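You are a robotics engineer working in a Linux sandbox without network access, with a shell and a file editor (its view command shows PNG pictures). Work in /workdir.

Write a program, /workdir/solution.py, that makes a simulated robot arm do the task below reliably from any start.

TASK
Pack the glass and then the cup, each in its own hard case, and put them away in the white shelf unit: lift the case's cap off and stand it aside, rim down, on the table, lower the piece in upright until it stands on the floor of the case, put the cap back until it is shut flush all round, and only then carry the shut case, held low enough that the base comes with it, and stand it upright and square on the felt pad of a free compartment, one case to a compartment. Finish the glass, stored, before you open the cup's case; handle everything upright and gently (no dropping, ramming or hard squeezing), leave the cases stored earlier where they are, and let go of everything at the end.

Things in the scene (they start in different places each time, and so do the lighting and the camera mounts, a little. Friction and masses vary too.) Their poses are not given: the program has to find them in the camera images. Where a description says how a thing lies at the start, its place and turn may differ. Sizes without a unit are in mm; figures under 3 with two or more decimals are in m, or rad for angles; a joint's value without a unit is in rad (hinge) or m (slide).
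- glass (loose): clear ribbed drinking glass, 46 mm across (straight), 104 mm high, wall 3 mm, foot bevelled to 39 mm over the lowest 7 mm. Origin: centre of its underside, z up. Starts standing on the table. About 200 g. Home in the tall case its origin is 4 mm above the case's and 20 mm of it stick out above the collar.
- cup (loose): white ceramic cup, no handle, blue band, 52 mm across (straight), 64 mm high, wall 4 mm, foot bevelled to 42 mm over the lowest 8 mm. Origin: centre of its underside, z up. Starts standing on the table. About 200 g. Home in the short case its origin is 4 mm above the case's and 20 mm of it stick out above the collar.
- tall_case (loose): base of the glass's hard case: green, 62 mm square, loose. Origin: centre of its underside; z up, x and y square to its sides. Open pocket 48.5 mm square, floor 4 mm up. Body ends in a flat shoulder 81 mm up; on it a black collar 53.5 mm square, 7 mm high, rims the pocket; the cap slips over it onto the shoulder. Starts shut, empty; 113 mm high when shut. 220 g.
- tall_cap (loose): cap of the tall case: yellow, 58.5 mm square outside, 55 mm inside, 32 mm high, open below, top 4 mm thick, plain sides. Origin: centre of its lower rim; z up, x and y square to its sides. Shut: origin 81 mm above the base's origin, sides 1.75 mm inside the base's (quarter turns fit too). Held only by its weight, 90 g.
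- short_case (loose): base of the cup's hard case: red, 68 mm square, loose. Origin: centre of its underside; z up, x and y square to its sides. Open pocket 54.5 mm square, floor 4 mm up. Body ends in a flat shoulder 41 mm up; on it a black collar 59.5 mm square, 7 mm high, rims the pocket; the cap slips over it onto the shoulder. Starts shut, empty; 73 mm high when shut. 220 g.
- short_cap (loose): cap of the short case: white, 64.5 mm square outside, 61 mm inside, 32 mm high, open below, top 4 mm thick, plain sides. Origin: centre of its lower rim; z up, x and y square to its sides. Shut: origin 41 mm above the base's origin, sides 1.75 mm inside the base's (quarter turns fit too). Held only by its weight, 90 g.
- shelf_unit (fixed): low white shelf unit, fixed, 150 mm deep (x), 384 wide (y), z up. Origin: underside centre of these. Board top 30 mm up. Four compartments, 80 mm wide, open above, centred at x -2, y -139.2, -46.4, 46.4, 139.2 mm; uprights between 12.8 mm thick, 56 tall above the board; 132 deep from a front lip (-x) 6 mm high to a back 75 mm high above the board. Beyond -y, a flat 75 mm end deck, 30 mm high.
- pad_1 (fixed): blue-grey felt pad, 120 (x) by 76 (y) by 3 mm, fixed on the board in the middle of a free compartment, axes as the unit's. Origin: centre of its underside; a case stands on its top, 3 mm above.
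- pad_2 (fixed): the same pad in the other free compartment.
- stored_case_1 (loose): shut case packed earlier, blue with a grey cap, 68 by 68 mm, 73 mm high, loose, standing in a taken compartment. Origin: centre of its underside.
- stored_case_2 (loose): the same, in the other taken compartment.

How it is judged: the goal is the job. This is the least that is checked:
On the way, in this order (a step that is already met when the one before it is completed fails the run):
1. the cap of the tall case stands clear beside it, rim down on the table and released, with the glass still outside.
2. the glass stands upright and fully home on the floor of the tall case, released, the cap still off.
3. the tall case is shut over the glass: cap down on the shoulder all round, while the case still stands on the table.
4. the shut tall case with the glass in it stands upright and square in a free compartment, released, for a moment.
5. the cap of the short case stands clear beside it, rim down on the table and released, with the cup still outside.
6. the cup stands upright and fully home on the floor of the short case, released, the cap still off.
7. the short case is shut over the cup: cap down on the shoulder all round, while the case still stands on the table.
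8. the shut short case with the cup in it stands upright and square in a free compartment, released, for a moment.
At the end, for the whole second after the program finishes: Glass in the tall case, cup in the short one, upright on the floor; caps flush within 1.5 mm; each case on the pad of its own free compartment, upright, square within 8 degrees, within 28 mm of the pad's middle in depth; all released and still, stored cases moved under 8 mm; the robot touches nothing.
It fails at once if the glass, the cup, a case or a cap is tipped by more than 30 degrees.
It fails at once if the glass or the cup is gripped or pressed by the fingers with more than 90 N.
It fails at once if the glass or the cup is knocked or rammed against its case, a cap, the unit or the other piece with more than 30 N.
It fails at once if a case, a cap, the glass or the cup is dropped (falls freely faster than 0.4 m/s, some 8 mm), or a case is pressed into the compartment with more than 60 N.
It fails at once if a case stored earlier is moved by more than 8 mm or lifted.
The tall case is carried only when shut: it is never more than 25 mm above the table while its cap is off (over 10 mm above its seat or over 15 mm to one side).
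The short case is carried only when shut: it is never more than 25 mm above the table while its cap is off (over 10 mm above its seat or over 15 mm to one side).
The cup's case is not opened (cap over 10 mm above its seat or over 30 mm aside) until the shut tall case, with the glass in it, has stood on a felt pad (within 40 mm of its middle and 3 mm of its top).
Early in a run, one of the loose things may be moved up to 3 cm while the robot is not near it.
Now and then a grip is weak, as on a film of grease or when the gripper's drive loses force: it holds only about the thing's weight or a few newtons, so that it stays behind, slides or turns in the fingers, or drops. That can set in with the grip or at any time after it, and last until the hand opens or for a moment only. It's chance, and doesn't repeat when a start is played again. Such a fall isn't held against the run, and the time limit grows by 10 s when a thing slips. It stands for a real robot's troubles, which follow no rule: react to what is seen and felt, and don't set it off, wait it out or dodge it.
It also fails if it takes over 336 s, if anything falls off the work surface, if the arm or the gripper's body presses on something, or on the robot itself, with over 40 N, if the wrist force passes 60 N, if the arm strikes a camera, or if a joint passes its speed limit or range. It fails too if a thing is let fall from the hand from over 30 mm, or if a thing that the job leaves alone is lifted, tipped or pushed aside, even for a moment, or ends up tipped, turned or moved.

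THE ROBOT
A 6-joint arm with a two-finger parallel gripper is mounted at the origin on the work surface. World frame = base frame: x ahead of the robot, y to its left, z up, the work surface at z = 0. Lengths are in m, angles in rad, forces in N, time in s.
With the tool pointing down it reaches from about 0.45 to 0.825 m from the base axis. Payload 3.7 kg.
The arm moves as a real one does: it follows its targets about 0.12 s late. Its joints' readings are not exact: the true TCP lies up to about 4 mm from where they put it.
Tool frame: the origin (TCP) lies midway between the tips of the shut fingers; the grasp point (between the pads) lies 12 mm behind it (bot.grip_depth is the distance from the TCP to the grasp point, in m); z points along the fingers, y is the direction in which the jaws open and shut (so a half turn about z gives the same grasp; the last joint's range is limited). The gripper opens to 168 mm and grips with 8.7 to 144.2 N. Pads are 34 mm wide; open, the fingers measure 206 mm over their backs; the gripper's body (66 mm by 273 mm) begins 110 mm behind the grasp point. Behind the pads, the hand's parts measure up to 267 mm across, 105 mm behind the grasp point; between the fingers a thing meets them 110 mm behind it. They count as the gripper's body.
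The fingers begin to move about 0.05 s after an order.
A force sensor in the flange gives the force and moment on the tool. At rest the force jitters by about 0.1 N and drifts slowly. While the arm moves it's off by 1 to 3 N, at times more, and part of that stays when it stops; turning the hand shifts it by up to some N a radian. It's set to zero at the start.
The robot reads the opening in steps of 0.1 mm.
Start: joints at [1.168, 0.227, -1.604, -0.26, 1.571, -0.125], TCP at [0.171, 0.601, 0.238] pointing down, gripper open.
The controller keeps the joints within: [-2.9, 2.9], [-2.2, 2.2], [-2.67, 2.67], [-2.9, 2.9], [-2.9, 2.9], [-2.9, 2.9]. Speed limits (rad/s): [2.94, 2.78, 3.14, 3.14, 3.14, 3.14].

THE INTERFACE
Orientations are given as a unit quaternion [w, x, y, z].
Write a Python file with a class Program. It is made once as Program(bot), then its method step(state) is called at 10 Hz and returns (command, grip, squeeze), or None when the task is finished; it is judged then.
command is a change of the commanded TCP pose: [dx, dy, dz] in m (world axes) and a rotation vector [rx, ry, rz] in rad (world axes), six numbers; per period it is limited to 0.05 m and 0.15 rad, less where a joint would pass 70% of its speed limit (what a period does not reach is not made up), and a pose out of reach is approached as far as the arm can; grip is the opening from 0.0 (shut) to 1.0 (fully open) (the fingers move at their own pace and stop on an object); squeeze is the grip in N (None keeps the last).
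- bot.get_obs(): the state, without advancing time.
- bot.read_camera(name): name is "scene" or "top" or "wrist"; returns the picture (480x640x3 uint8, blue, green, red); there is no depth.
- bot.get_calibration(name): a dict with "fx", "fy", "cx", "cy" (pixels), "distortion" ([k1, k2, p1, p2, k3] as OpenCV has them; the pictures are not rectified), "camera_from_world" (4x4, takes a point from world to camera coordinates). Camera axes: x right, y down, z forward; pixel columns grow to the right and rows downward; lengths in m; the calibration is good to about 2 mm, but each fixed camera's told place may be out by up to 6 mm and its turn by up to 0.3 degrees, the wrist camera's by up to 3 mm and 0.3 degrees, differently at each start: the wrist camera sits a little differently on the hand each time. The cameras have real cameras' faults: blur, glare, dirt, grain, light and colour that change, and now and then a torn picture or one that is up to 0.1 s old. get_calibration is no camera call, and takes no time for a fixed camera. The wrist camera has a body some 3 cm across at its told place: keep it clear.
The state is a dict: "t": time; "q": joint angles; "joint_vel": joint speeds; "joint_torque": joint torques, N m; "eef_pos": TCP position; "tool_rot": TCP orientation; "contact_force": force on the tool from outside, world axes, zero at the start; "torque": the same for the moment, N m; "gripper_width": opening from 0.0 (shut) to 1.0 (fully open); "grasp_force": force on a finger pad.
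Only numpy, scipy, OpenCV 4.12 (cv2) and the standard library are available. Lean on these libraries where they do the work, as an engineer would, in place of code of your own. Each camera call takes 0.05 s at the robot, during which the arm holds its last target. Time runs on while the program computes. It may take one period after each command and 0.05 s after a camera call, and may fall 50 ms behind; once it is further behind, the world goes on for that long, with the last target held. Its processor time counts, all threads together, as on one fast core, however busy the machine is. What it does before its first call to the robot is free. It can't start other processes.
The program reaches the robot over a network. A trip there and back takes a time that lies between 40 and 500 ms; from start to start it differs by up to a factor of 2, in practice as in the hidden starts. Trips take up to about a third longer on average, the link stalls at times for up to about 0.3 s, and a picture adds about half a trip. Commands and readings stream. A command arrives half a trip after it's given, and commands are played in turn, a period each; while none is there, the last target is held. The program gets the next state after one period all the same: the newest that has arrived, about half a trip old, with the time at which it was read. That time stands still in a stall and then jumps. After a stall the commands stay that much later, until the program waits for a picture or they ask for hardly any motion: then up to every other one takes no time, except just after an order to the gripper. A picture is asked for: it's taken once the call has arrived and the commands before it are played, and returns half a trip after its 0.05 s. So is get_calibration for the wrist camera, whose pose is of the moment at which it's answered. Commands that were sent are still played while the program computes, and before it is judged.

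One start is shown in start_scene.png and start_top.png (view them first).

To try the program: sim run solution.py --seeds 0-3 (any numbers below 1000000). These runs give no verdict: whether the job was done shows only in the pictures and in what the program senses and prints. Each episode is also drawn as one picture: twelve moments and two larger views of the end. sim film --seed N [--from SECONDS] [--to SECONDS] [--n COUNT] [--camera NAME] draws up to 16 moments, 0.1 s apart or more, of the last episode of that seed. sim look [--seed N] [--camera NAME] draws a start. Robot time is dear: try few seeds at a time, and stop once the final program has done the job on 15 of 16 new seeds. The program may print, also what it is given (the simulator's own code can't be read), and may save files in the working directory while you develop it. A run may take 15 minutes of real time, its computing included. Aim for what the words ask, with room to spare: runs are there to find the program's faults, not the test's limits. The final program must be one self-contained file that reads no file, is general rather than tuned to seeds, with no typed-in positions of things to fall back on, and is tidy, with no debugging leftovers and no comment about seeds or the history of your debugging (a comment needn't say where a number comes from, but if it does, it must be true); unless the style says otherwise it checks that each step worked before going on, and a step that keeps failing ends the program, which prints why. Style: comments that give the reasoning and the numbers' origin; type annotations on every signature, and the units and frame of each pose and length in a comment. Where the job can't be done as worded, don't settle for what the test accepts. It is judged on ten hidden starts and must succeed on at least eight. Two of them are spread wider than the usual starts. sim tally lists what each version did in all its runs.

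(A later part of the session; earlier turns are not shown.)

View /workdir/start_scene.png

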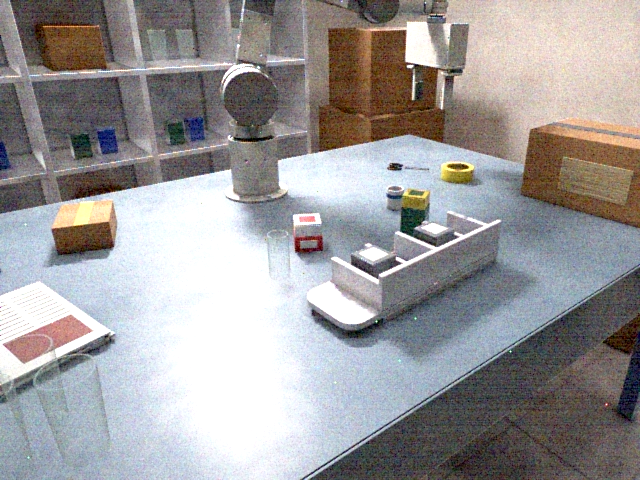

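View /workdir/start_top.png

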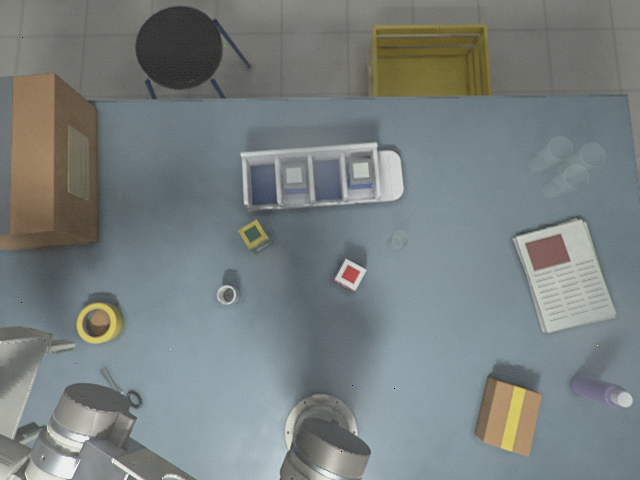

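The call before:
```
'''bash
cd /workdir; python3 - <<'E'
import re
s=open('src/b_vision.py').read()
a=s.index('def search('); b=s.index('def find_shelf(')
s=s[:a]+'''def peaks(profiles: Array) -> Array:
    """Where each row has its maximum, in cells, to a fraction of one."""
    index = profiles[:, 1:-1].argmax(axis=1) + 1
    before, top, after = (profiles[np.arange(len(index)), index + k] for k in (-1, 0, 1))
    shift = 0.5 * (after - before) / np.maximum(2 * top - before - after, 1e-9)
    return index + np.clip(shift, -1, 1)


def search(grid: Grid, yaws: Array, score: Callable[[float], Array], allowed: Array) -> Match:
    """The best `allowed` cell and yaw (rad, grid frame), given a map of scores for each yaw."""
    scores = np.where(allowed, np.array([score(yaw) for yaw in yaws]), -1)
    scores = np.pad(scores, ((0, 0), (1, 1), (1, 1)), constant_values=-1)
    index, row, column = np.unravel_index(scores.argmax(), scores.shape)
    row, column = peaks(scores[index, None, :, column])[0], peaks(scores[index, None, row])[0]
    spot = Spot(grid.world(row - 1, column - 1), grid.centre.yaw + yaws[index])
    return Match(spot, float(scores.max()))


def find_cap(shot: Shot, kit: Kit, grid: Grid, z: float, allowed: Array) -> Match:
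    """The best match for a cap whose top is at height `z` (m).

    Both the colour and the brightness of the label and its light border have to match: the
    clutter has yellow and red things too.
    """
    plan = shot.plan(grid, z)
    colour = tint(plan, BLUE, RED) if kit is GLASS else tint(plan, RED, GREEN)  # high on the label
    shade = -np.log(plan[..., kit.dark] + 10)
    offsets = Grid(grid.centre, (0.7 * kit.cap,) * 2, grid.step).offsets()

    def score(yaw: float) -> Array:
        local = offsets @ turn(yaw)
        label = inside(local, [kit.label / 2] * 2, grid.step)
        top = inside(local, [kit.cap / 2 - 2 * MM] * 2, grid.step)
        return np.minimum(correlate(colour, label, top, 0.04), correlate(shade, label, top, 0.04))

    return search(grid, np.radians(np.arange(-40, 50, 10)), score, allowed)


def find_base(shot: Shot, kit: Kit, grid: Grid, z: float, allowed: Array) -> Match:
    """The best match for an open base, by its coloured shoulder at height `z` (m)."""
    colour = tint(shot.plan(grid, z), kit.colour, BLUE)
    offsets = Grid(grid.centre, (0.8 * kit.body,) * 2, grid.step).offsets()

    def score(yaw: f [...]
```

        cells = [first]
        while cells[-1] != last:
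            cells.append(towards_end[cells[-1]])
        path = np.vstack([start, points.reshape(-1, 2)[cells], end])
        heights = levels[TABLE.cell(path)]

        def leg(begin: int, finish: int) -> tuple[float, list[Array]]:
            level = heights[begin:finish + 1].max()
            corners = []
            while begin < finish:  # straight to the farthest point that this level allows
                begin = next(ahead for ahead in range(finish, begin, -1) if ahead == begin + 1 or
                             levels[TABLE.cell(np.linspace(path[begin], path[ahead], 100))].max()
                             <= level)
                corners.append(path[begin])
            return float(level), corners

        # Out over what is near the start, low across, and in over what is near the end;
        # for less than 8 cm it is not worth coming down.
        low = np.flatnonzero(heights <= load.low_level + MM)
        cuts = [0, low[0], low[-1], len(path) - 1] if len(low) > 8 else [0, len(path) - 1]
        return [leg(begin, finish) for begin, finish in zip(cuts, cuts[1:]) if finish > begin]


@dataclass
class Load:
    """What the hand holds."""

    thing: Thing  # the one between the fingers
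    riders: list[Thing]  # those that it carries: a shut case's piece and cap
    mark: Optional[Spot] = None  # where its top showed when it was gripped, in the hand's frame

    @property
    def things(self) -> list[Thing]:
        """All that moves with the hand; the last is the one that shows from above."""
        return [self.thing] + self.riders

    @property
    def top(self) -> float:
        """From the TCP up to the face that shows, m."""
        shown = self.things[-1]
        return shown.z + shown.face - self.thing.z - self.thing.grip

    @property
    def low_level(self) -> float:
        """The height (m) of its underside over bare table: just so high that, should it slide
        out, it stands clear below the moving fingers and is not dragged over."""
        return self.top + 6 * MM

    @property
    def radius(self) -> float:
        """Of the circle that it and the fingers sweep, m."""
        return float(np.hypot(self.thing.width / 2 + FINGER_THICKNESS, FINGER_WIDTH / 2))


E
cat > src/d_arm.py <<'E'
# ---------------------------------------------------------------------------------------------
# The arm and its cameras.
# ---------------------------------------------------------------------------------------------

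PERIOD = 0.1


@dataclass(frozen=True)
class Pace:
    """Limits for a move. While it speeds up, the arm strays sideways by about 2 mm per m/s^2."""

    speed: float  # m/s
    acceleration: float  # m/s^2
    turn_rate: float = 0.6  # rad/s


TRAVEL = Pace(0.40, 0.8, 1.2)  # empty, above everything
CARRY = Pace(0.15, 0.4)  # slow enough that a glass that slips out lands without toppling
CLOSE = Pace(0.07, 0.2)  # within millimetres of things
FINE = Pace(0.015, 0.05)  # within a fit, with under 1 mm to spare


class Arm:
    """Moves the hand, pointing down, and works the gripper."""

    def __init__(self, bot: Any) -> None:
        self.state: dict[str, Any] = bot.get_obs()
        self.fresh = True  # the state is newer than the one before; not so in a stall
        self.z_error = 0.0  # m by which the readings put the TCP too high
        hand = self.hand(self.state)
        self.goal = np.append(hand[:3, 3], np.arctan2(hand[1, 0], hand[0, 0]))  # [x, y, z, yaw]
        self.opening = FULL_OPENING  # m, as ordered
        self.squeeze = 9.0  # N
        self.held_width: Optional[float] = None  # m, while a load is watched

    def observe(self, state: dict[str, Any]) -> None:
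        """Takes in the newest readings."""
        self.fresh = state["t"] > self.state["t"]
        self.state = state

    def hand(self, state: dict[str, Any]) -> Array:
        """The tool's pose in `state` (4x4, tool to world, m)."""
        pose = np.eye(4)
        pose[:3, :3] = Rotation.from_quat(state["tool_rot"], scalar_first=True).as_matrix()
        pose[:3, 3] = np.array(state["eef_pos"]) - (0, 0, self.z_error)
        return pose

    @property
    def spot(self) -> Spot:
        """Where the TCP is ordered to be, seen from above."""
        return Spot(self.goal[:2].copy(), float(self.goal[3]))

    @property
    def width(self) -> float:
        """The measured opening, m."""
        return float(self.state["gripper_width"]) * FULL_OPENING

    @property
    def push(self) -> float:
        """The upward force on the tool, N; it has an offset, so only changes mean anything."""
        return float(self.state["contact_force"][2])

    @property
    def weak(self) -> bool:
        """Whether the fingers press with much less force than ordered."""
        return bool(self.state["grasp_force"] < 0.6 * self.squeeze)

    def send(self, command: Array) -> Steps[None]:
        """One period. The jaws are ordered 2.5 mm narrower than a load, so they close in on
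        its place when it is gone."""
        yield command, self.opening / FULL_OPENING, self.squeeze
        if self.held_width is not None and self.width < self.held_width - 2 * MM:
            self.held_width = None
            raise Dropped("it slid out of the fingers")

    def tick(self, change: Sequence[float] = (0, 0, 0, 0)) -> Steps[None]:
        """One period in which the goal changes by [dx, dy, dz (m), dyaw (rad)]."""
        self.goal = self.goal + change
        yield from self.send(np.array([*change[:3], 0, 0, change[3]], dtype=float))

    def follow(self, path: Callable[[float], Array], length: float, pace: Pace,
               stop: Callable[[], bool] = lambda: False) -> Steps[bool]:
        """Runs smoothly through the poses path(0) to path(1), `length` m, unless `stop` comes
        true on the way; returns whether it got to the end."""
        twist = abs(path(1.0)[3] - self.goal[3])
        cruise = max(length / pace.speed, np.sqrt(length / pace.acceleration), twist / pace.turn_rate)
        if cruise < 1e-3:
            return True
        ramp = max(1.5 * length / cruise / pace.acceleration, 0.5 * twist / cruise)  # s
        shares = np.convolve(np.ones(int(np.ceil(cruise / PERIOD))),
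                             np.hanning(int(np.ceil(ramp / PERIOD)) + 2)[1:-1])
        for share in np.cumsum(shares) / shares.sum():
            yield from self.tick(path(share) - self.goal)
            if stop():
                return False
        return True

    def move(self, pose: Sequence[float], pace: Pace,
             stop: Callable[[], bool] = lambda: False) -> Steps[bool]:
        """Goes straight to `pose` [x, y, z (m), yaw (rad)]."""
        start, change = self.goal.copy(), np.array(pose) - self.goal
        return (yield from self.follow(lambda share: start + share * change,
                                       float(np.linalg.norm(change[:3])), pace, stop))

    def move_z(self, z: float, pace: Pace, stop: Callable[[], bool] = lambda: False) -> Steps[bool]:
        """Goes straight up or down to TCP height `z` (m)."""
        return (yield from self.move([*self.goal[:2], z, self.goal[3]], pace, stop))

    def swing(self, pose: Sequence[float]) -> Steps[None]:
        """Travels to `pose` in an arc about the base: a straight line may pass too near it."""
        start, end = (np.array([np.hypot(*p[:2]), bearing(p[:2]), *p[2:]]) for p in (self.goal, pose))

        def path(share: float) -> Array:
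            reach, angle, z, yaw = start + share * (end - start)
            return np.array([reach * np.cos(angle), reach * np.sin(angle), z, yaw])

        length = np.linalg.norm((end - start)[:3] * (1, (start[0] + end[0]) / 2, 1))
        yield from self.follow(path, float(length), TRAVEL)

    def settle(self, tolerance: float = 0.2 * MM) -> Steps[None]:
        """Waits, clear of contact, until the hand rests within `tolerance` (m) of its goal.
        An error that stays is made up, since the orders are only changes of pose."""
        wanted = Rotation.from_euler("xz", [np.pi, self.goal[3]])
        arrived, stuck, before = 0, 0, np.full(6, np.inf)
        for _ in range(80):
            yield from self.tick()
            if not self.fresh:
                continue
            hand = self.hand(self.state)
            twist = (wanted * Rotation.from_matrix(hand[:3, :3]).inv()).as_rotvec()
            error = np.append(self.goal[:3] - hand[:3, 3], twist)
            scaled = error * (1, 1, 1, 0.1, 0.1, 0.1)  # a turn counts as the shift 0.1 m away
            arrived = arrived + 1 if np.linalg.norm(scaled) < tolerance else 0
            if arrived == 2:
                return
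            stuck = stuck + 1 if np.linalg.norm(scaled - before) < 0.1 * MM else min(stuck, 0)
            before = scaled
            if stuck >= 6 and not arrived:
                yield from self.send(np.clip(error, -5 * MM, 5 * MM))
                stuck = -4  # time for the correction to show
        raise Failure(f"the arm cannot reach {np.round(self.goal, 3)}")

    def tare(self) -> Steps[float]:
        """The present offset of `push` (N)."""
        samples = [self.push]
        for _ in range(2):
            yield from self.tick()
            samples.append(self.push)
        return float(np.mean(samples))

    def feel_down(self, lowest: float, speed: float) -> Steps[Optional[float]]:
        """Creeps down at `speed` (m/s) to first contact and returns the TCP's height (m) there,
        or None if it gets to `lowest` (m) without any."""
        offset = yield from self.tare()
        while self.push - offset < 2.0:  # N; creeping, the reading wanders by about 0.5 N
            if self.goal[2] <= lowest:
                return None
            # No steps are queued up blind while the link stalls.
            yield from self.tick((0, 0, -speed * PERIOD * self.fresh, 0))
        height = float(self.hand(self.state)[2, 3])
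        yield from self.tick((0, 0, 0.5 * (height - self.goal[2]), 0))  # ease off the overshoot
        return height

    def set_jaws(self, opening: float) -> Steps[None]:
        """Orders an opening (m) and waits until the fingers have reached it or have stopped."""
        self.opening, start, still = opening, self.width, 0
        for _ in range(30):
            before = self.width
            yield from self.tick()
            if self.fresh:
                moved = abs(self.width - start) > MM
                still = still + 1 if moved and abs(self.width - before) < 0.15 * MM else 0
            if still >= 2 or abs(self.width - opening) < 0.5 * MM:
                return


class Cameras:
    """Takes pictures, and knows where the wrist camera sits on the hand."""

    def __init__(self, bot: Any, arm: Arm) -> None:
        self.bot, self.arm = bot, arm
        self.lenses = {name: bot.get_calibration(name) for name in ("top", "wrist")}
        self.poses = {name: np.linalg.inv(lens["camera_from_world"])
                      for name, lens in self.lenses.items()}
        # The wrist camera's pose in the tool frame (4x4, m).
        self.mount = np.linalg.inv(arm.hand(bot.get_obs())) @ self.poses["wrist"]

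    def take(self, name: str, frames: int = 3) -> Shot:
        """A picture from `frames` exposures. Each pixel's extremes are left out of the mean,
        which removes a torn frame."""
        images, hands = [], []
        for _ in range(frames):
            images.append(self.bot.read_camera(name))
            hands.append(self.arm.hand(self.bot.get_obs()))
        image = np.sum(images, axis=0, dtype=np.float32)
        if frames >= 3:
            image = (image - np.max(images, axis=0) - np.min(images, axis=0)) / (frames - 2)
        lens = self.lenses[name]
        matrix = np.array([[lens["fx"], 0, lens["cx"]], [0, lens["fy"], lens["cy"]], [0, 0, 1]])
        pose = np.mean(hands, axis=0) @ self.mount if name == "wrist" else self.poses[name]
        return Shot(image, matrix, np.array(lens["distortion"]), pose)

    def calibrate(self, sightings: Sequence[tuple[Shot, Array]], z: float) -> float:
        """Corrects the mount so that all `sightings` (picture, world xy in m) of one point at
        height `z` (m) agree; returns the worst disagreement left (m)."""
        poses = np.array([shot.pose for shot, _ in sightings])
        rays = np.array([np.linalg.solve(shot.pose, [*xy, z, 1])[:3] for shot, xy in sightings])

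        def correction(values: Array) -> Array:
            change = np.eye(4)
            change[:3, :3], change[:3, 3] = Rotation.from_rotvec(values[3:]).as_matrix(), values[:3]
            return change

        def scatter(values: Array) -> Array:
            moved = poses @ correction(values)
            directions = np.einsum("nij,nj->ni", moved[:, :3, :3], rays)
            hits = moved[:, :2, 3] + directions[:, :2] * (z - moved[:, 2:3, 3]) / directions[:, 2:]
            return hits - hits.mean(axis=0)

        # Weighed by the 0.2 mm scatter of a sighting, and by the mount's stated 3 mm and 0.3 deg.
        spread = np.repeat([3 * MM, np.radians(0.3)], 3)
        values = optimize.least_squares(
            lambda v: np.append(scatter(v) / (0.2 * MM), v / spread), np.zeros(6), x_scale=spread).x
        self.mount = self.mount @ correction(values)
        return float(np.linalg.norm(scatter(values), axis=1).max())


E
cat > src/e_task.py <<'E'
# ---------------------------------------------------------------------------------------------
# The job.
# ---------------------------------------------------------------------------------------------

VIEW_HEIGHT = 0.17  # m, of the TCP; the highest thing is the stored tall case, at 146 mm
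NEAREST_VIEW = 0.33  # m from the base axis; up there the elbow allows less than at the table
TRIES = 5  # per step


class Program:
    """Each step of the job first looks, and acts only if its result is not yet to be seen. The
    same look thus checks the step and, after a slip, finds out where to start again."""

    def __init__(self, bot: Any) -> None:
        self.arm = Arm(bot)
        self.cameras = Cameras(bot, self.arm)
        self.home = self.arm.goal.copy()  # here the arm is out of the top camera's way
        self.overview: Optional[Shot] = None  # the top camera's picture, while nothing has moved
        self.scene: Scene
        self.job = self.run()

    def step(self, state: dict[str, Any]) -> Optional[Order]:
        """The next order, or None once the job is done or cannot go on."""
        self.arm.observe(state)
        try:
            return next(self.job, None)
        except Failure as failure:
            self.say(f"stopping: {failure}")
            return None

    def say(self, message: str) -> None:
        """Prints a line with the time."""
        print(f"{self.arm.state['t']:6.1f} s  {message}")

    def run(self) -> Steps[None]:
        """The whole job."""
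        self.overview = self.cameras.take("top", 10)  # many frames lift the glass out of the grain
        self.scene = Scene(self.overview)
        self.arm.opening = 80 * MM
        yield from self.persist("calibrate the hand", self.calibrate)
        yield from self.persist("measure the shelf unit", lambda: self.look_at_bay(self.choose_bay()))
        yield from self.persist("find the glass", lambda: self.look(self.scene.sets[GLASS][0]))
        bays = sorted(self.scene.bays, key=lambda bay: bay != self.choose_bay())
        for kit, bay in zip((GLASS, CUP), bays):
            piece, base, cap = self.scene.sets[kit]
            yield from self.persist(f"open the {kit.case} case", partial(self.open_case, base, cap))
            yield from self.persist(f"put the {kit.piece} in", partial(self.fill_case, base, piece))
            yield from self.persist(f"shut the {kit.case} case", partial(self.shut_case, base, cap))
            yield from self.persist(f"store the {kit.case} case",
                                    partial(self.store_case, base, piece, cap, bay))
        self.say("both cases are packed and stored")

    def persist(self, task: str, attempt: Callable[[], Steps[bool]]) -> Steps[None]:
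        """Repeats `attempt` until it reports its result as seen."""
        reason = "its result was never to be seen"
        for _ in range(TRIES + 1):
            try:
                if (yield from attempt()):
                    self.say(f"done: {task}")
                    return
            except Setback as setback:
                reason = str(setback)
                self.say(f"setback in '{task}': {reason}")
        raise Failure(f"could not {task}: {reason}")

    # ----- The steps -----

    def calibrate(self) -> Steps[bool]:
        """Finds the error of the height readings by touch, and the wrist camera's true place
        by looking at the tall cap from opposite sides, heights and slants."""
        arm, cap = self.arm, self.scene.sets[GLASS][2]
        top, side = cap.z + cap.face, bearing(cap.spot.xy)
        yield from self.look(cap, side + QUARTER)
        arm.opening = 10 * MM
        yield from arm.swing([*cap.spot.xy, VIEW_HEIGHT, arm.goal[3]])
        yield from arm.move_z(top + 5 * MM, CARRY)  # the readings may be 4 mm off
        yield from arm.settle()
        # Bare fingers build up some 50 N per mm, and the arm takes 0.3 s to stop.
        touch = yield from arm.feel_down(top - 6 * MM, 1.2 * MM)
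        yield from arm.move_z(VIEW_HEIGHT, TRAVEL)
        arm.opening = 80 * MM
        if touch is None:
            raise Setback("the fingers did not meet the tall cap")
        arm.z_error += touch - top
        arm.goal[2] -= touch - top

        sightings = []
        for twist, straight_down, z in ((1, True, 0.26), (1, True, VIEW_HEIGHT),
                                        (1, False, VIEW_HEIGHT), (0, False, VIEW_HEIGHT),
                                        (-1, False, VIEW_HEIGHT), (-1, True, VIEW_HEIGHT),
                                        (-1, True, 0.26)):
            shot = yield from self.view(cap.spot.xy, side + twist * QUARTER, straight_down, z)
            found = self.locate(shot, cap, cap.z, 20 * MM)
            if found is None:
                raise Setback("the tall cap went out of sight")
            sightings.append((shot, found.spot.xy))
        scatter = self.cameras.calibrate(sightings, top)
        if scatter > 0.8 * MM:
            raise Setback(f"the views disagree by {scatter / MM:.1f} mm")
        return True

    def open_case(self, base: Thing, cap: Thing) -> Steps[bool]:
        """Stands the cap on the table beside its base."""
        yield from self.measure(cap, [0.0, base.kit.shoulder])
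        if cap.z < 4 * MM and cap.spot.distance(base.spot) > 85 * MM:  # they are 65 mm wide
            return (yield from self.look(base))
        if cap.z > base.kit.shoulder - 4 * MM and not base.seen:
            base.spot = cap.spot
        yield from self.set_aside((yield from self.pick(cap)), base)
        return False

    def fill_case(self, base: Thing, piece: Thing) -> Steps[bool]:
        """Stands the piece on the floor of its case."""
        mouth = base.kit.shoulder + COLLAR_HEIGHT
        yield from self.measure(piece, [0.0, CASE_FLOOR, mouth])
        if piece.stacked(base):
            if abs(piece.z - CASE_FLOOR) < 6 * MM:  # anything that stops it, stops it far higher
                piece.z = CASE_FLOOR
                return True
            yield from self.set_aside((yield from self.pick(piece)), base)
            raise Setback(f"the {piece.name} stood too high in its case")
        if not base.seen:
            yield from self.look(base)
        load = yield from self.pick(piece, also_at=(base.spot.xy, CASE_FLOOR))
        yaw, _ = self.scene.best_yaw(piece, [(base.spot.xy, CASE_FLOOR)],
                                     grasp_yaws(base.spot.xy, None), self.arm.goal[3])
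        home = yield from self.deliver(load, self.insert(load, base, yaw), base)
        if not home:
            raise Setback(f"the {piece.name} caught on its case")
        return False

    def shut_case(self, base: Thing, cap: Thing) -> Steps[bool]:
        """Puts the cap back, down on the shoulder."""
        shoulder = base.kit.shoulder
        yield from self.measure(cap, [0.0, shoulder])
        if cap.z > shoulder - 15 * MM:
            # A cap with one edge on the collar has its middle 3.5 mm too high.
            if abs(cap.z - shoulder) < 2.5 * MM and cap.spot.distance(base.spot) < 5 * MM:
                return True
            yield from self.set_aside((yield from self.pick(cap)), base)
            raise Setback("the cap was not down on the shoulder")
        yield from self.look(base, self.arm.goal[3])  # seen as the cap was, errors cancel
        load = yield from self.pick(cap, also_at=(base.spot.xy, shoulder))
        yaw, _ = self.scene.best_yaw(cap, [(base.spot.xy, shoulder)],
                                     grasp_yaws(base.spot.xy, base.spot.yaw), self.arm.goal[3])
        if not (yield from self.deliver(load, self.seat(load, base, yaw), base)):
            raise Setback("the cap would not go over the collar")
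        return False

    def store_case(self, base: Thing, piece: Thing, cap: Thing, bay: int) -> Steps[bool]:
        """Stands the shut case on the pad of compartment number `bay`."""
        shoulder = base.kit.shoulder
        if base.z < PAD_TOP / 2:
            yield from self.look_at_bay(bay)
        yield from self.measure(cap, [shoulder, PAD_TOP + shoulder])
        base.spot, base.z = cap.spot, cap.z - shoulder
        piece.spot, piece.z = cap.spot, base.z + CASE_FLOOR
        middle = self.scene.bay(bay)
        depth, side = middle.local(cap.spot.xy)
        askew = abs(wrap(cap.spot.yaw - middle.yaw, QUARTER))
        if (abs(base.z - PAD_TOP) < 3.5 * MM and abs(depth) < 20 * MM and abs(side) < 8 * MM
                and askew < np.radians(5)):
            return True
        if base.z < -10 * MM:
            raise Failure(f"the {base.kit.case} case has lost its cap")
        load = yield from self.pick(base, riders=[piece, cap])
        if not (yield from self.deliver(load, self.shelve(load, middle), base)):
            raise Setback("the case did not come down on its pad")
        return False

    def choose_bay(self) -> int:
        """The free compartment for the tall case: the one farther from the cup and its case,
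        since the stored tall case reaches up to where the gripper's body passes."""
        piece, base, _ = self.scene.sets[CUP]
        return max(self.scene.bays, key=lambda bay: min(
            self.scene.bay(bay).distance(thing.spot) for thing in (piece, base)))

    # ----- Looking -----

    def view(self, xy: Array, yaw: float, straight_down: bool, z: float = VIEW_HEIGHT) -> Steps[Shot]:
        """A wrist picture with the camera, or else the TCP, above world `xy` (m)."""
        ahead, aside = self.cameras.mount[:2, 3] * straight_down
        tcp = Spot(xy, yaw).at(-ahead, aside)  # tool y points to the right of tool x
        tcp *= np.clip(np.linalg.norm(tcp), NEAREST_VIEW, FARTHEST - 0.03) / np.linalg.norm(tcp)
        yield from self.arm.swing([*tcp, z, yaw])
        yield from self.arm.settle(0.3 * MM)
        return self.cameras.take("wrist")

    def locate(self, shot: Shot, thing: Thing, z: float, within: float) -> Optional[Match]:
        """`thing` in a wrist picture, if it is `within` (m) of where it is believed to be and
        its underside is at about height `z` (m)."""
        grid = Grid(thing.spot, (within + 0.8 * thing.width,) * 2,
                    (0.5 if thing.part == "piece" else 1.0) * MM)
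        allowed = np.linalg.norm(grid.offsets(), axis=2) < within
        face = z + thing.face
        if thing.part == "piece":
            for other, _, _ in self.scene.sets.values():  # a low cup looks like a high glass
                if other is not thing:
                    allowed &= other.block().gap(grid.points()) > 10 * MM
            found = find_piece(shot, thing.kit, grid, face, allowed)
            return found if found.score > 0.6 else None  # true rims score 0.8 to 1.6
        find, fit = (find_cap, fit_label) if thing.part == "cap" else (find_base, fit_shoulder)
        rough = find(shot, thing.kit, grid, face, allowed)
        exact = fit(shot, thing.kit, rough.spot, face)
        return Match(exact.spot, rough.score) if min(rough.score, exact.score) > 0.55 else None

    def sight(self, thing: Thing, yaw: float, heights: Sequence[float]) -> Steps[Shot]:
        """Measures `thing`'s spot from straight above, where its height hardly matters and no
        side shows. Its underside is taken to be at the best fitting of `heights` (m)."""
        ruled_out: list[Spot] = []
        for _ in range(8):
            yaw = bearing(thing.spot.xy) + np.clip(yaw - bearing(thing.spot.xy), -MAX_TWIST, MAX_TWIST)
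            shot = yield from self.view(thing.spot.xy, yaw, True)
            expected = sorted(heights, key=lambda z: abs(z - thing.z))
            for within, z in product((45 * MM, 110 * MM), expected):
                found = self.locate(shot, thing, z, within)
                if found is not None:
                    break
            if found is None:
                ruled_out.append(thing.spot)
                thing.z = heights[0]
                thing.spot = self.scene.spot_from_top((yield from self.survey()), thing, ruled_out)
                continue
            centred = found.spot.distance(thing.spot) < 12 * MM
            thing.spot, thing.z = found.spot, z
            if centred:
                thing.seen = True
                return shot
        raise Failure(f"the {thing.name} is nowhere to be found")

    def survey(self) -> Steps[Shot]:
        """An up-to-date picture of the top camera."""
        if self.overview is None:
            yield from self.arm.swing(self.home)
            yield from self.arm.settle(MM)
            self.overview = self.cameras.take("top", 10)
        return self.overview

    def look(self, thing: Thing, yaw: Optional[float] = None) -> Steps[bool]:
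        """Measures a thing whose height is known, with the hand at `yaw` (rad) or as it is."""
        if yaw is None:
            side = bearing(thing.spot.xy)
            yaw = side + np.clip(self.arm.goal[3] - side, -QUARTER, QUARTER)
        yield from self.sight(thing, yaw, [thing.z])
        return True

    def look_around(self, xy: Array, leave_out: Sequence[Thing]) -> Steps[None]:
        """Measures the things that stand near world `xy` (m) and only the top camera has seen."""
        for piece, base, cap in self.scene.sets.values():
            for thing in (piece, cap):
                if (not thing.seen and thing not in leave_out
                        and np.linalg.norm(thing.spot.xy - xy) < 0.17):
                    shut = thing is cap and cap.stacked(base)
                    yield from self.look(thing)
                    if shut:
                        base.spot = cap.spot

    def look_at_bay(self, bay: int) -> Steps[bool]:
        """Corrects the shelf unit's place by the pad in compartment number `bay`."""
        middle = self.scene.bay(bay)
        side = bearing(middle.xy)
        shot = yield from self.view(middle.xy, side + np.clip(self.arm.goal[3] - side, -1.2, 1.2), True)
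        pad = fit_pad(shot, middle)
        if pad.score < 0.5 or abs(pad.spot.yaw - middle.yaw) > np.radians(3):
            raise Setback("the felt pad does not show where it should")
        self.scene.shelf = Spot(pad.spot.at(-BAY_X, -BAY_YS[bay]), pad.spot.yaw)
        yield from self.look_around(pad.spot.at(-0.1, 0), self.scene.sets[GLASS])
        return True

    def measure(self, thing: Thing, heights: Sequence[float]) -> Steps[None]:
        """Measures `thing`'s spot and height, and ends above it, turned to grip it.

        `heights` (m) are those at which its underside can properly be. The true one follows from
        two lines of sight, to about 1 mm; one that close to a proper height is taken to be it.
        """
        yield from self.look_around(thing.spot.xy, [other for other in self.scene.things
                                                    if other.stacked(thing)])
        square_to = None if thing.part == "piece" else thing.spot.yaw
        yaw, _ = self.scene.best_yaw(thing, [(thing.spot.xy, thing.z)],
                                     grasp_yaws(thing.spot.xy, square_to), self.arm.goal[3])
        above = yield from self.sight(thing, yaw, heights)
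        slanted = yield from self.view(thing.spot.xy, self.arm.goal[3], False)
        found = self.locate(slanted, thing, thing.z, 12 * MM)
        if found is None:
            raise Setback(f"the {thing.name} does not show in the second view")
        face = thing.z + thing.face
        slant = above.slant(thing.spot.xy, face)
        closing = slant - slanted.slant(found.spot.xy, face)
        z = thing.z + float((found.spot.xy - thing.spot.xy) @ closing / (closing @ closing))
        proper = min(heights, key=lambda height: abs(height - z))
        z = proper if abs(proper - z) < 2.5 * MM else z
        thing.spot, thing.z = Spot(thing.spot.xy + slant * (z - thing.z), thing.spot.yaw), z

    def sight_load(self, load: Load, frames: int) -> Optional[Spot]:
        """Where the load's top shows, in the hand's frame (x along tool x, z up), if near there."""
        shot, shown = self.cameras.take("wrist", frames), load.things[-1]
        tool = shot.pose @ np.linalg.inv(self.cameras.mount)
        hand, z = Spot(tool[:2, 3], np.arctan2(tool[1, 0], tool[0, 0])), tool[2, 3] + load.top
        if shown.part == "piece":
            grid = Grid(hand, (45 * MM,) * 2, 0.5 * MM)
            found = find_piece(shot, shown.kit, grid, z, np.linalg.norm(grid.offsets(), axis=2) < 9 * MM)
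        else:  # the gripper's body may hide the label's far edge
            found = fit_label(shot, shown.kit, hand, z, sides=(0, 1, 3))
        if found.score < 0.55:
            return None
        return Spot(hand.local(found.spot.xy), wrap(found.spot.yaw - hand.yaw, QUARTER))

    def slide(self, load: Load) -> float:
        """How far (m) the load has slid down since it was gripped; infinite if it has turned or
        is out of sight. The camera looks at it aslant, so sliding down shows as a shift to it."""
        ahead, _, behind = self.cameras.mount[:3, 3]
        for frames in (1, 3):  # one frame may be torn, so an alarm is looked into
            now = self.sight_load(load, frames)
            if now is None or load.mark is None or abs(now.yaw - load.mark.yaw) > np.radians(1.5):
                slide = np.inf
            else:
                slide = (now.xy - load.mark.xy)[0] * (-behind - load.top) / ahead
            if abs(slide) < 2 * MM:
                break
        return float(slide)

    # ----- Handling -----

    def pick(self, thing: Thing, riders: Sequence[Thing] = (),
             also_at: Optional[tuple[Array, float]] = None) -> Steps[Load]:
        """Grips `thing`, if possible at a yaw that also suits the place `also_at` (xy, z; m)."""
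        arm, xy = self.arm, thing.spot.xy
        yaws = grasp_yaws(xy, None if thing.part == "piece" else thing.spot.yaw)
        yaw, room = self.scene.best_yaw(thing, [(xy, thing.z)], yaws, arm.goal[3])
        if also_at is not None:
            both = self.scene.best_yaw(thing, [(xy, thing.z), also_at], yaws, arm.goal[3])
            yaw, room = both if both[1] > 8 * MM else (yaw, room)
        play = np.clip(JAW_PLAY + (room - JAW_PLAY) / 2, 2.5 * MM, JAW_PLAY)  # share a tight gap
        if room + JAW_PLAY - play < 0:
            raise Failure(f"the fingers have no room beside the {thing.name}")

        # Caps and pieces weigh 1 and 2 N. Held with 9 N they slide at about 15 N, which keeps any
        # knock well under the 30 N allowed; a full case weighs 5 N and may be pressed with 60.
        arm.opening, arm.squeeze = thing.width + 2 * play, 20.0 if riders else 9.0
        load = Load(thing, list(riders))
        yield from arm.swing([*xy, VIEW_HEIGHT, yaw])
        z = thing.z + thing.grip
        yield from arm.move_z(min(z + load.top + 12 * MM, VIEW_HEIGHT), CARRY if room < 8 * MM else TRAVEL)
        yield from arm.settle(MM)
        offset = arm.push
        if not (yield from arm.move_z(z, CLOSE, lambda: arm.push - offset > 8)):
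            yield from self.retreat()
            raise Setback(f"a finger met something beside the {thing.name}")
        yield from arm.settle()
        self.overview = None
        yield from arm.set_jaws(thing.width - 4.5 * MM)
        load.mark = self.sight_load(load, 3)
        if abs(arm.width - thing.width) > 2.5 * MM or load.mark is None:
            width = arm.width
            yield from self.release(load, thing.z)
            raise Setback(f"the {thing.name} is not properly between the fingers "
                          f"({width / MM:.1f} mm apart)")
        # Only 2.5 mm narrower: should a base slide out, the jaws then cannot catch its cap.
        arm.held_width, arm.opening = arm.width, arm.width - 2.5 * MM
        return load

    def deliver(self, load: Load, placing: Steps[Optional[float]], near: Thing) -> Steps[bool]:
        """Runs `placing`, which ends with the load standing and gives its underside's height (m),
        and lets go. If that gives None, the load is stood on the table by `near` instead."""
        try:
            z = yield from placing
            placed = z is not None
            if not placed:
                z = yield from self.park(load, near)
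        except Slipped as slip:  # it is over its own place or over bare table: straight down
            z = load.thing.z if self.arm.spot.distance(load.thing.spot) < MM else 0.0
            try:
                yield from self.lower(load, z)
            except Dropped:
                pass  # which leaves the same to be done
            yield from self.release(load, z)
            raise Setback(f"the {load.thing.name} slipped: {slip}") from None
        except Dropped as drop:
            yield from self.release(load, 0.0)
            raise Setback(f"the {load.thing.name} was lost: {drop}") from None
        yield from self.release(load, z)
        return placed

    def set_aside(self, load: Load, near: Thing) -> Steps[None]:
        """Stands the load on the table by `near`, and lets go."""
        yield from self.deliver(load, self.park(load, near), near)

    def check_grip(self, load: Load) -> None:
        """Raises Slipped unless the load is held as it was gripped."""
        if self.arm.weak:
            raise Slipped("the grip has lost its force")
        if abs(self.slide(load)) > 2 * MM:
            raise Slipped("it has moved in the fingers")

    def carry(self, load: Load, end: Spot) -> Steps[None]:
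        """Takes the load to above `end` (the hand's xy and yaw), and stays at carrying height.

        The grip is checked wherever the load can be put straight down. Above other things
        there is nothing better to do about a weak grip than to go on.
        """
        arm, thing = self.arm, load.thing
        legs = self.scene.route(load, arm.goal[:2], end.xy)
        if arm.goal[2] < thing.z + thing.grip + MM and arm.spot.distance(thing.spot) < MM:
            # Slowly until a cap is off its collar, or straying would drag the base along.
            yield from arm.move_z(arm.goal[2] + 8 * MM, FINE if thing.z > 0 else CLOSE)
            self.check_grip(load)
        corners = [arm.goal[:2]] + [corner for _, leg in legs for corner in leg]
        length = np.linalg.norm(np.diff(corners, axis=0), axis=1).sum()
        twist = (end.yaw - arm.goal[3]) / max(length, 1e-9)  # rad per m
        for level, leg in legs:
            low = level <= load.low_level + MM
            yield from arm.move_z(level + thing.grip, CARRY)
            for corner in leg:
                yaw = arm.goal[3] + twist * np.linalg.norm(corner - arm.goal[:2])
                if not (yield from arm.move([*corner, arm.goal[2], yaw], CARRY,
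                                            lambda: low and arm.weak)):
                    raise Slipped("the grip has lost its force")
            if low:
                self.check_grip(load)
        yield from arm.move([*end.xy, arm.goal[2], end.yaw], CARRY)

    def lower(self, load: Load, z: float, pace: Pace = CLOSE) -> Steps[float]:
        """Lowers the load until it stands on something expected at height `z` (m); returns by
        how much (m) its underside stopped above that."""
        arm = self.arm
        level = z + load.thing.grip
        while arm.goal[2] > level + 3 * MM:
            offset = arm.push
            if (yield from arm.move_z(level + 2.5 * MM, pace, lambda: arm.push - offset > 6)):
                break
            # Moving, the reading can be some N off: back away, and feel whether it was contact.
            met = arm.hand(arm.state)[2, 3]
            yield from arm.move_z(met + 3 * MM, CLOSE)
            yield from arm.settle(MM)
            touch = yield from arm.feel_down(met - 8 * MM, 4 * MM)
            if touch is not None:
                return self.shortfall(load, touch - level)
        for _ in range(3):  # the arm is still catching up
            yield from arm.tick()
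        touch = yield from arm.feel_down(level - 3 * MM, 3 * MM)
        # No contact is felt through a weak grip; the look that follows decides then.
        return 0.0 if touch is None else self.shortfall(load, touch - level)

    def shortfall(self, load: Load, early: float) -> float:
        """How high (m) the load has stopped if the hand stopped `early` (m): less by its slide."""
        if early < 2 * MM:
            return early
        slide = self.slide(load)
        return early - slide if np.isfinite(slide) else (0.0 if early < 20 * MM else early)

    def park(self, load: Load, near: Thing) -> Steps[float]:
        """Brings the load down on bare table by `near`; returns its underside's height (m)."""
        yaw = self.arm.goal[3]
        yield from self.carry(load, Spot(self.scene.free_spot(load, near.spot.xy, yaw), yaw))
        if self.arm.goal[2] > load.low_level + load.thing.grip + MM:
            yield from self.arm.move_z(load.low_level + load.thing.grip, CARRY)
        yield from self.lower(load, 0.0)
        return 0.0

    def insert(self, load: Load, base: Thing, yaw: float) -> Steps[Optional[float]]:
        """Lowers a piece into its case, the hand at `yaw` (rad); gives CASE_FLOOR if it is home."""
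        arm = self.arm
        yield from self.carry(load, Spot(base.spot.xy, yaw))
        base.seen = False
        mouth = base.kit.shoulder + COLLAR_HEIGHT + load.thing.grip
        yield from arm.move_z(mouth + 4 * MM, CLOSE)
        yield from arm.settle(0.4 * MM)
        offset = arm.push
        # Slowly until the bevel is in, since it may have to nudge the case into line.
        entered = yield from arm.move_z(mouth - 10 * MM, FINE, lambda: arm.push - offset > 6)
        if entered and (yield from self.lower(load, CASE_FLOOR, Pace(0.05, 0.1))) < 2.5 * MM:
            return CASE_FLOOR
        yield from arm.move_z(mouth + 22 * MM, CLOSE)
        return None

    def seat(self, load: Load, base: Thing, yaw: float) -> Steps[Optional[float]]:
        """Lowers a cap over the collar, the hand at `yaw` (rad); gives the shoulder's height (m)
        if it is down on it. The fit leaves 0.75 mm a side, so if the rim lands on the collar,
        the places 0.9 mm around are tried."""
        arm, shoulder = self.arm, base.kit.shoulder
        aim = Spot(base.spot.xy, yaw)
        yield from self.carry(load, aim)
        base.seen = False
        level = shoulder + load.thing.grip
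        hover = level + COLLAR_HEIGHT + 2 * MM
        yield from arm.settle(MM)
        for x, y in ((0, 0), (1, 0), (-1, 0), (0, 1), (0, -1), (1, 1), (-1, -1), (1, -1), (-1, 1)):
            yield from arm.move([*aim.at(0.9 * MM * x, 0.9 * MM * y), hover, yaw], CLOSE)
            yield from arm.settle()
            touch = yield from arm.feel_down(level - 3 * MM, 4 * MM)
            if touch is None or self.shortfall(load, touch - level) < 2 * MM:
                return shoulder
            hover = max(hover, touch + 2 * MM)
            yield from arm.move_z(hover, FINE)
        yield from arm.move_z(level + 50 * MM, CLOSE)
        return None

    def shelve(self, load: Load, bay: Spot) -> Steps[Optional[float]]:
        """Lowers a case onto the pad in the middle of `bay`; gives PAD_TOP if it stands on it.

        The jaws lie along the compartment, which has room for them only that way. The case
        comes in low through the open front if nothing stands there, and else over the top.
        """
        arm, scene = self.arm, self.scene
        end = bay.at(-4 * MM, 0)  # a little forward, for the finger next to the back
        yaws = grasp_yaws(end, bay.yaw + QUARTER, np.pi)
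        yaw = float(yaws[np.argmin(np.abs(yaws - arm.goal[3]))])
        porch = bay.at(-SHELF_HALF[0] - load.radius - 22 * MM, 0)
        lane = scene.levels(load, np.linspace(porch, bay.at(-SHELF_HALF[0], 0), 8),
                            scene.loose_blocks(load.things))
        if lane.max() <= load.low_level + MM and np.linalg.norm(porch) > NEAREST - 0.02:
            yield from self.carry(load, Spot(porch, yaw))
            yield from arm.move_z(load.low_level + load.thing.grip, CARRY)
            yield from arm.settle(MM)
            yield from arm.move([*end, arm.goal[2], yaw], CLOSE)
        else:
            yield from self.carry(load, Spot(end, yaw))
        yield from arm.settle(MM)
        if (yield from self.lower(load, PAD_TOP)) < 3.5 * MM:
            return PAD_TOP
        yield from arm.move_z(STORED_TOP + 22 * MM + load.thing.grip, CLOSE)
        return None

    def release(self, load: Load, z: float) -> Steps[None]:
        """Opens the jaws and draws back; the load's underside is taken to be at `z` (m)."""
        arm, rise = self.arm, z - load.thing.z
        for thing in load.things:
            thing.spot, thing.z, thing.seen = arm.spot, thing.z + rise, False
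        arm.held_width = None
        yield from arm.set_jaws(load.thing.width + 9 * MM)
        yield from arm.move_z(min(arm.goal[2] + load.top + 4 * MM, max(VIEW_HEIGHT, arm.goal[2])), CARRY)
        yield from self.retreat()

    def retreat(self) -> Steps[None]:
        """Goes straight up, clear of everything, and opens the jaws out of the camera's way."""
        yield from self.arm.move_z(max(VIEW_HEIGHT, self.arm.goal[2]), TRAVEL)
        self.arm.opening = 80 * MM
E
sed -i 's/^from typing import/from functools import partial\nfrom itertools import product\nfrom typing import/; s/import ndimage, optimize, sparse$/import ndimage, optimize, sparse, spatial/' src/a_head.py
cat > src/z_debug.py <<'E'


# ---- development wrapper ----
import os, pickle, time as _time
np.set_printoptions(precision=2, suppress=True, linewidth=170)
_P = Program
_n = 0
while True:
    try:
        os.mkdir(f'd/r{_n}'); break
    except FileExistsError: _n += 1
_D = f'd/r{_n}'; _L = open(_D + '/log.txt', 'w', buffering=1); _S = open(_D + '/state.txt', 'w', buffering=1)
_cur = [None]; _cnt = [0]
def L(*a): print(f"{_cur[0].arm.state['t']:6.1f}" if _cur[0] else '', *a, file=_L)
def sp(s): return None if s is None else f'({s.xy[0]*1e3:.2f},{s.xy[1]*1e3:.2f},{np.degrees(s.yaw):.2f})'
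_take = Cameras.take
def take(self, name, frames=3):
    s = _take(self, name, frames); _cnt[0] += 1
    with open(f'{_D}/{_cnt[0]}.pkl', 'wb') as f: pickle.dump((s.image.astype('u1'), s.matrix, s.distortion, s.pose), f)
    return s
Cameras.take = take
def wrapf(owner, name, fmt):
    f = getattr(owner, name) if owner else globals()[name]
    def g(*a, **k):
        r = f(*a, **k); L(name, fmt(a, r)); return r
    setattr(owner, name, g) if owner else globals().__setitem__(name, g)
def wrapg(owner, name, fmt):
    f = getattr(owner, name)
    def g(*a, **k):
        r = yield from f(*a, **k); L(name, fmt(a, r)); return r
    setattr(owner, name, g)
for nme in ('find_piece', 'find_cap', 'find_base', 'fit_label', 'fit_shoulder', 'fit_pad', 'find_shelf'):
    wrapf(None, nme, lambda a, r: f'#{_cnt[0]} {getattr(a[1],"piece","")} {sp(r.spot)} {r.score:.2f}')
wrapf(Cameras, 'calibrate', lambda a, r: f'{r*1e3:.2f} zerr {a[0].arm.z_error*1e3:.2f} {a[0].mount[:3,3]*1e3}')
wrapf(_P, 'sight_load', lambda a, r: f'{a[1].thing.name} {sp(r)} w {a[0].arm.width*1e3:.1f} f {a[0].arm.state["grasp_force"]:.1f}')
wrapf(_P, 'slide', lambda a, r: f'{r*1e3:.2f}')
wrapf(Scene, 'best_yaw', lambda a, r: f'{a[1].name} {np.degrees(r[0]):.0f} room {r[1]*1e3:.0f}')
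wrapf(Scene, 'route', lambda a, r: f'{a[2]*1e3} ' + str([(round(l*1e3), [list(map(int, c*1e3)) for c in cs]) for l, cs in r]))
wrapg(Arm, 'feel_down', lambda a, r: f'{None if r is None else round((r-a[1])*1e3,2)} above lowest')
wrapg(_P, 'lower', lambda a, r: f'{r*1e3:.2f}')
_meas = _P.measure
def measure(self, thing, heights):
    yield from _meas(self, thing, heights); L('measure', thing.name, sp(thing.spot), f'z {thing.z*1e3:.1f}')
_P.measure = measure
class Program(_P):
    def __init__(self, bot):
        super().__init__(bot); _cur[0] = self; print('dir', _D)
    def say(self, m):
        L('##', m)
        if not m.startswith('done'): super().say(m)
    def step(self, st):
        print(st['t'], *np.round(self.arm.goal*1e3, 2), *np.round(st['eef_pos']*1e3, 2), *np.round(st['contact_force'], 2), round(st['grasp_force'], 2), round(st['gripper_width']*168, 2), file=_S)
        return super().step(st)
E
cat > build.sh <<'E'
cat src/a_head.py src/b_vision.py src/c_scene.py src/d_arm.py src/e_task.py > solution.py
cat solution.py src/z_debug.py > dev.py
E
sh build.sh; cat > t5.py <<'E'
import pickle,time
exec(open('solution.py').read())
def mk(im,c): return Shot(np.asarray(im,'f4'),np.array([[c['fx'],0,c['cx']],[0,c['fy'],c['cy']],[0,0,1]]),np.array(c['distortion']),np.linalg.inv(c['camera_from_world']))
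out=[];G=replace(TABLE,step=.0027)
pt=lambda xy:tuple(int(v) for v in G.cell(xy)[::-1])
for i in range(20):
    d=pickle.load(open(f'd/top{i}.pkl','rb')); sh=mk(np.mean(d['top'][0],0),d['top'][1]); t=time.time()
    S=Scene(sh); t1=time.time()
    im=sh.plan(G,.06).astype('u1').copy(); im[(S.clutter<.001)[TABLE.cell(G.points())]]=(255,0,255)
    rooms=[]
    for th in S.things: th.seen=True; cv2.circle(im,pt(th.spot.xy),16,(0,0,0))
    for th in S.things: rooms.append(round(1e3*min(.099,S.best_yaw(th,[(th.spot.xy,th.z)],grasp_yaws(th.spot.xy,None if th.part=='piece' else th.spot.yaw),0)[1])))
    t2=time.time()
    for k in (GLASS,CUP):
        p,b,c=S.sets[k]; xy=S.free_spot(Load(c,[]),b.spot.xy,0); cv2.circle(im,pt(xy),10,(255,255,255),2)
        a=p.spot.xy
        for lv,cs in S.route(Load(p,[]),p.spot.xy,b.spot.xy):
            for q in cs: cv2.line(im,pt(a),pt(q),(0,255,0) if lv<.03 else (0,0,255),2); a=q
    print(i,rooms,round(t1-t,2),round(t2-t1,2),round(time.time()-t2,2))
    out.append(im.transpose(1,0,2)[::-1,::-1])
cv2.imwrite('m.png',np.vstack([np.hstack(out[i:i+4]) for i in range(0,20,4)]))
E
python3 t5.py
```

View /workdir/m.png

```text
0 [99, 99, 99, 52, 99, 99] 2.21 0.08 0.12
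1 [99, 99, 99, 99, 99, 97] 1.76 0.05 0.07
2 [21, 45, 44, 63, 19, 16] 1.69 0.05 0.08
3 [99, 48, 48, 17, 99, 99] 2.26 0.07 0.1
4 [76, 67, 66, 99, 50, 99] 2.22 0.08 0.1
5 [99, 71, 71, 40, 16, 91] 2.29 0.09 0.16
6 [99, 99, 99, 51, 99, 99] 2.28 0.09 0.09
7 [99, 45, 43, 73, 69, 99] 1.8 0.07 0.12
8 [99, 85, 78, 34, 82, 99] 2.27 0.08 0.13
9 [99, 59, 58, 54, 53, 99] 2.27 0.04 0.06
10 [99, 70, 65, 99, 66, 99] 1.83 0.08 0.1
11 [99, 90, 88, 91, 99, 81] 2.22 0.08 0.1
12 [99, 58, 34, 75, 99, 41] 2.21 0.09 0.11
13 [99, 51, 51, 99, 31, 99] 2.24 0.08 0.11
14 [99, 99, 99, 58, 99, 67] 2.18 0.07 0.09
15 [94, 38, 36, 99, 58, 81] 2.29 0.08 0.1
16 [99, 57, 51, 84, 99, 99] 2.31 0.08 0.1
17 [99, 99, 99, 82, 99, 99] 2.33 0.08 0.09
18 [99, 60, 59, 88, 74, 99] 2.25 0.08 0.1
19 [99, 75, 73, 70, 99, 99] 2.17 0.08 0.11
```

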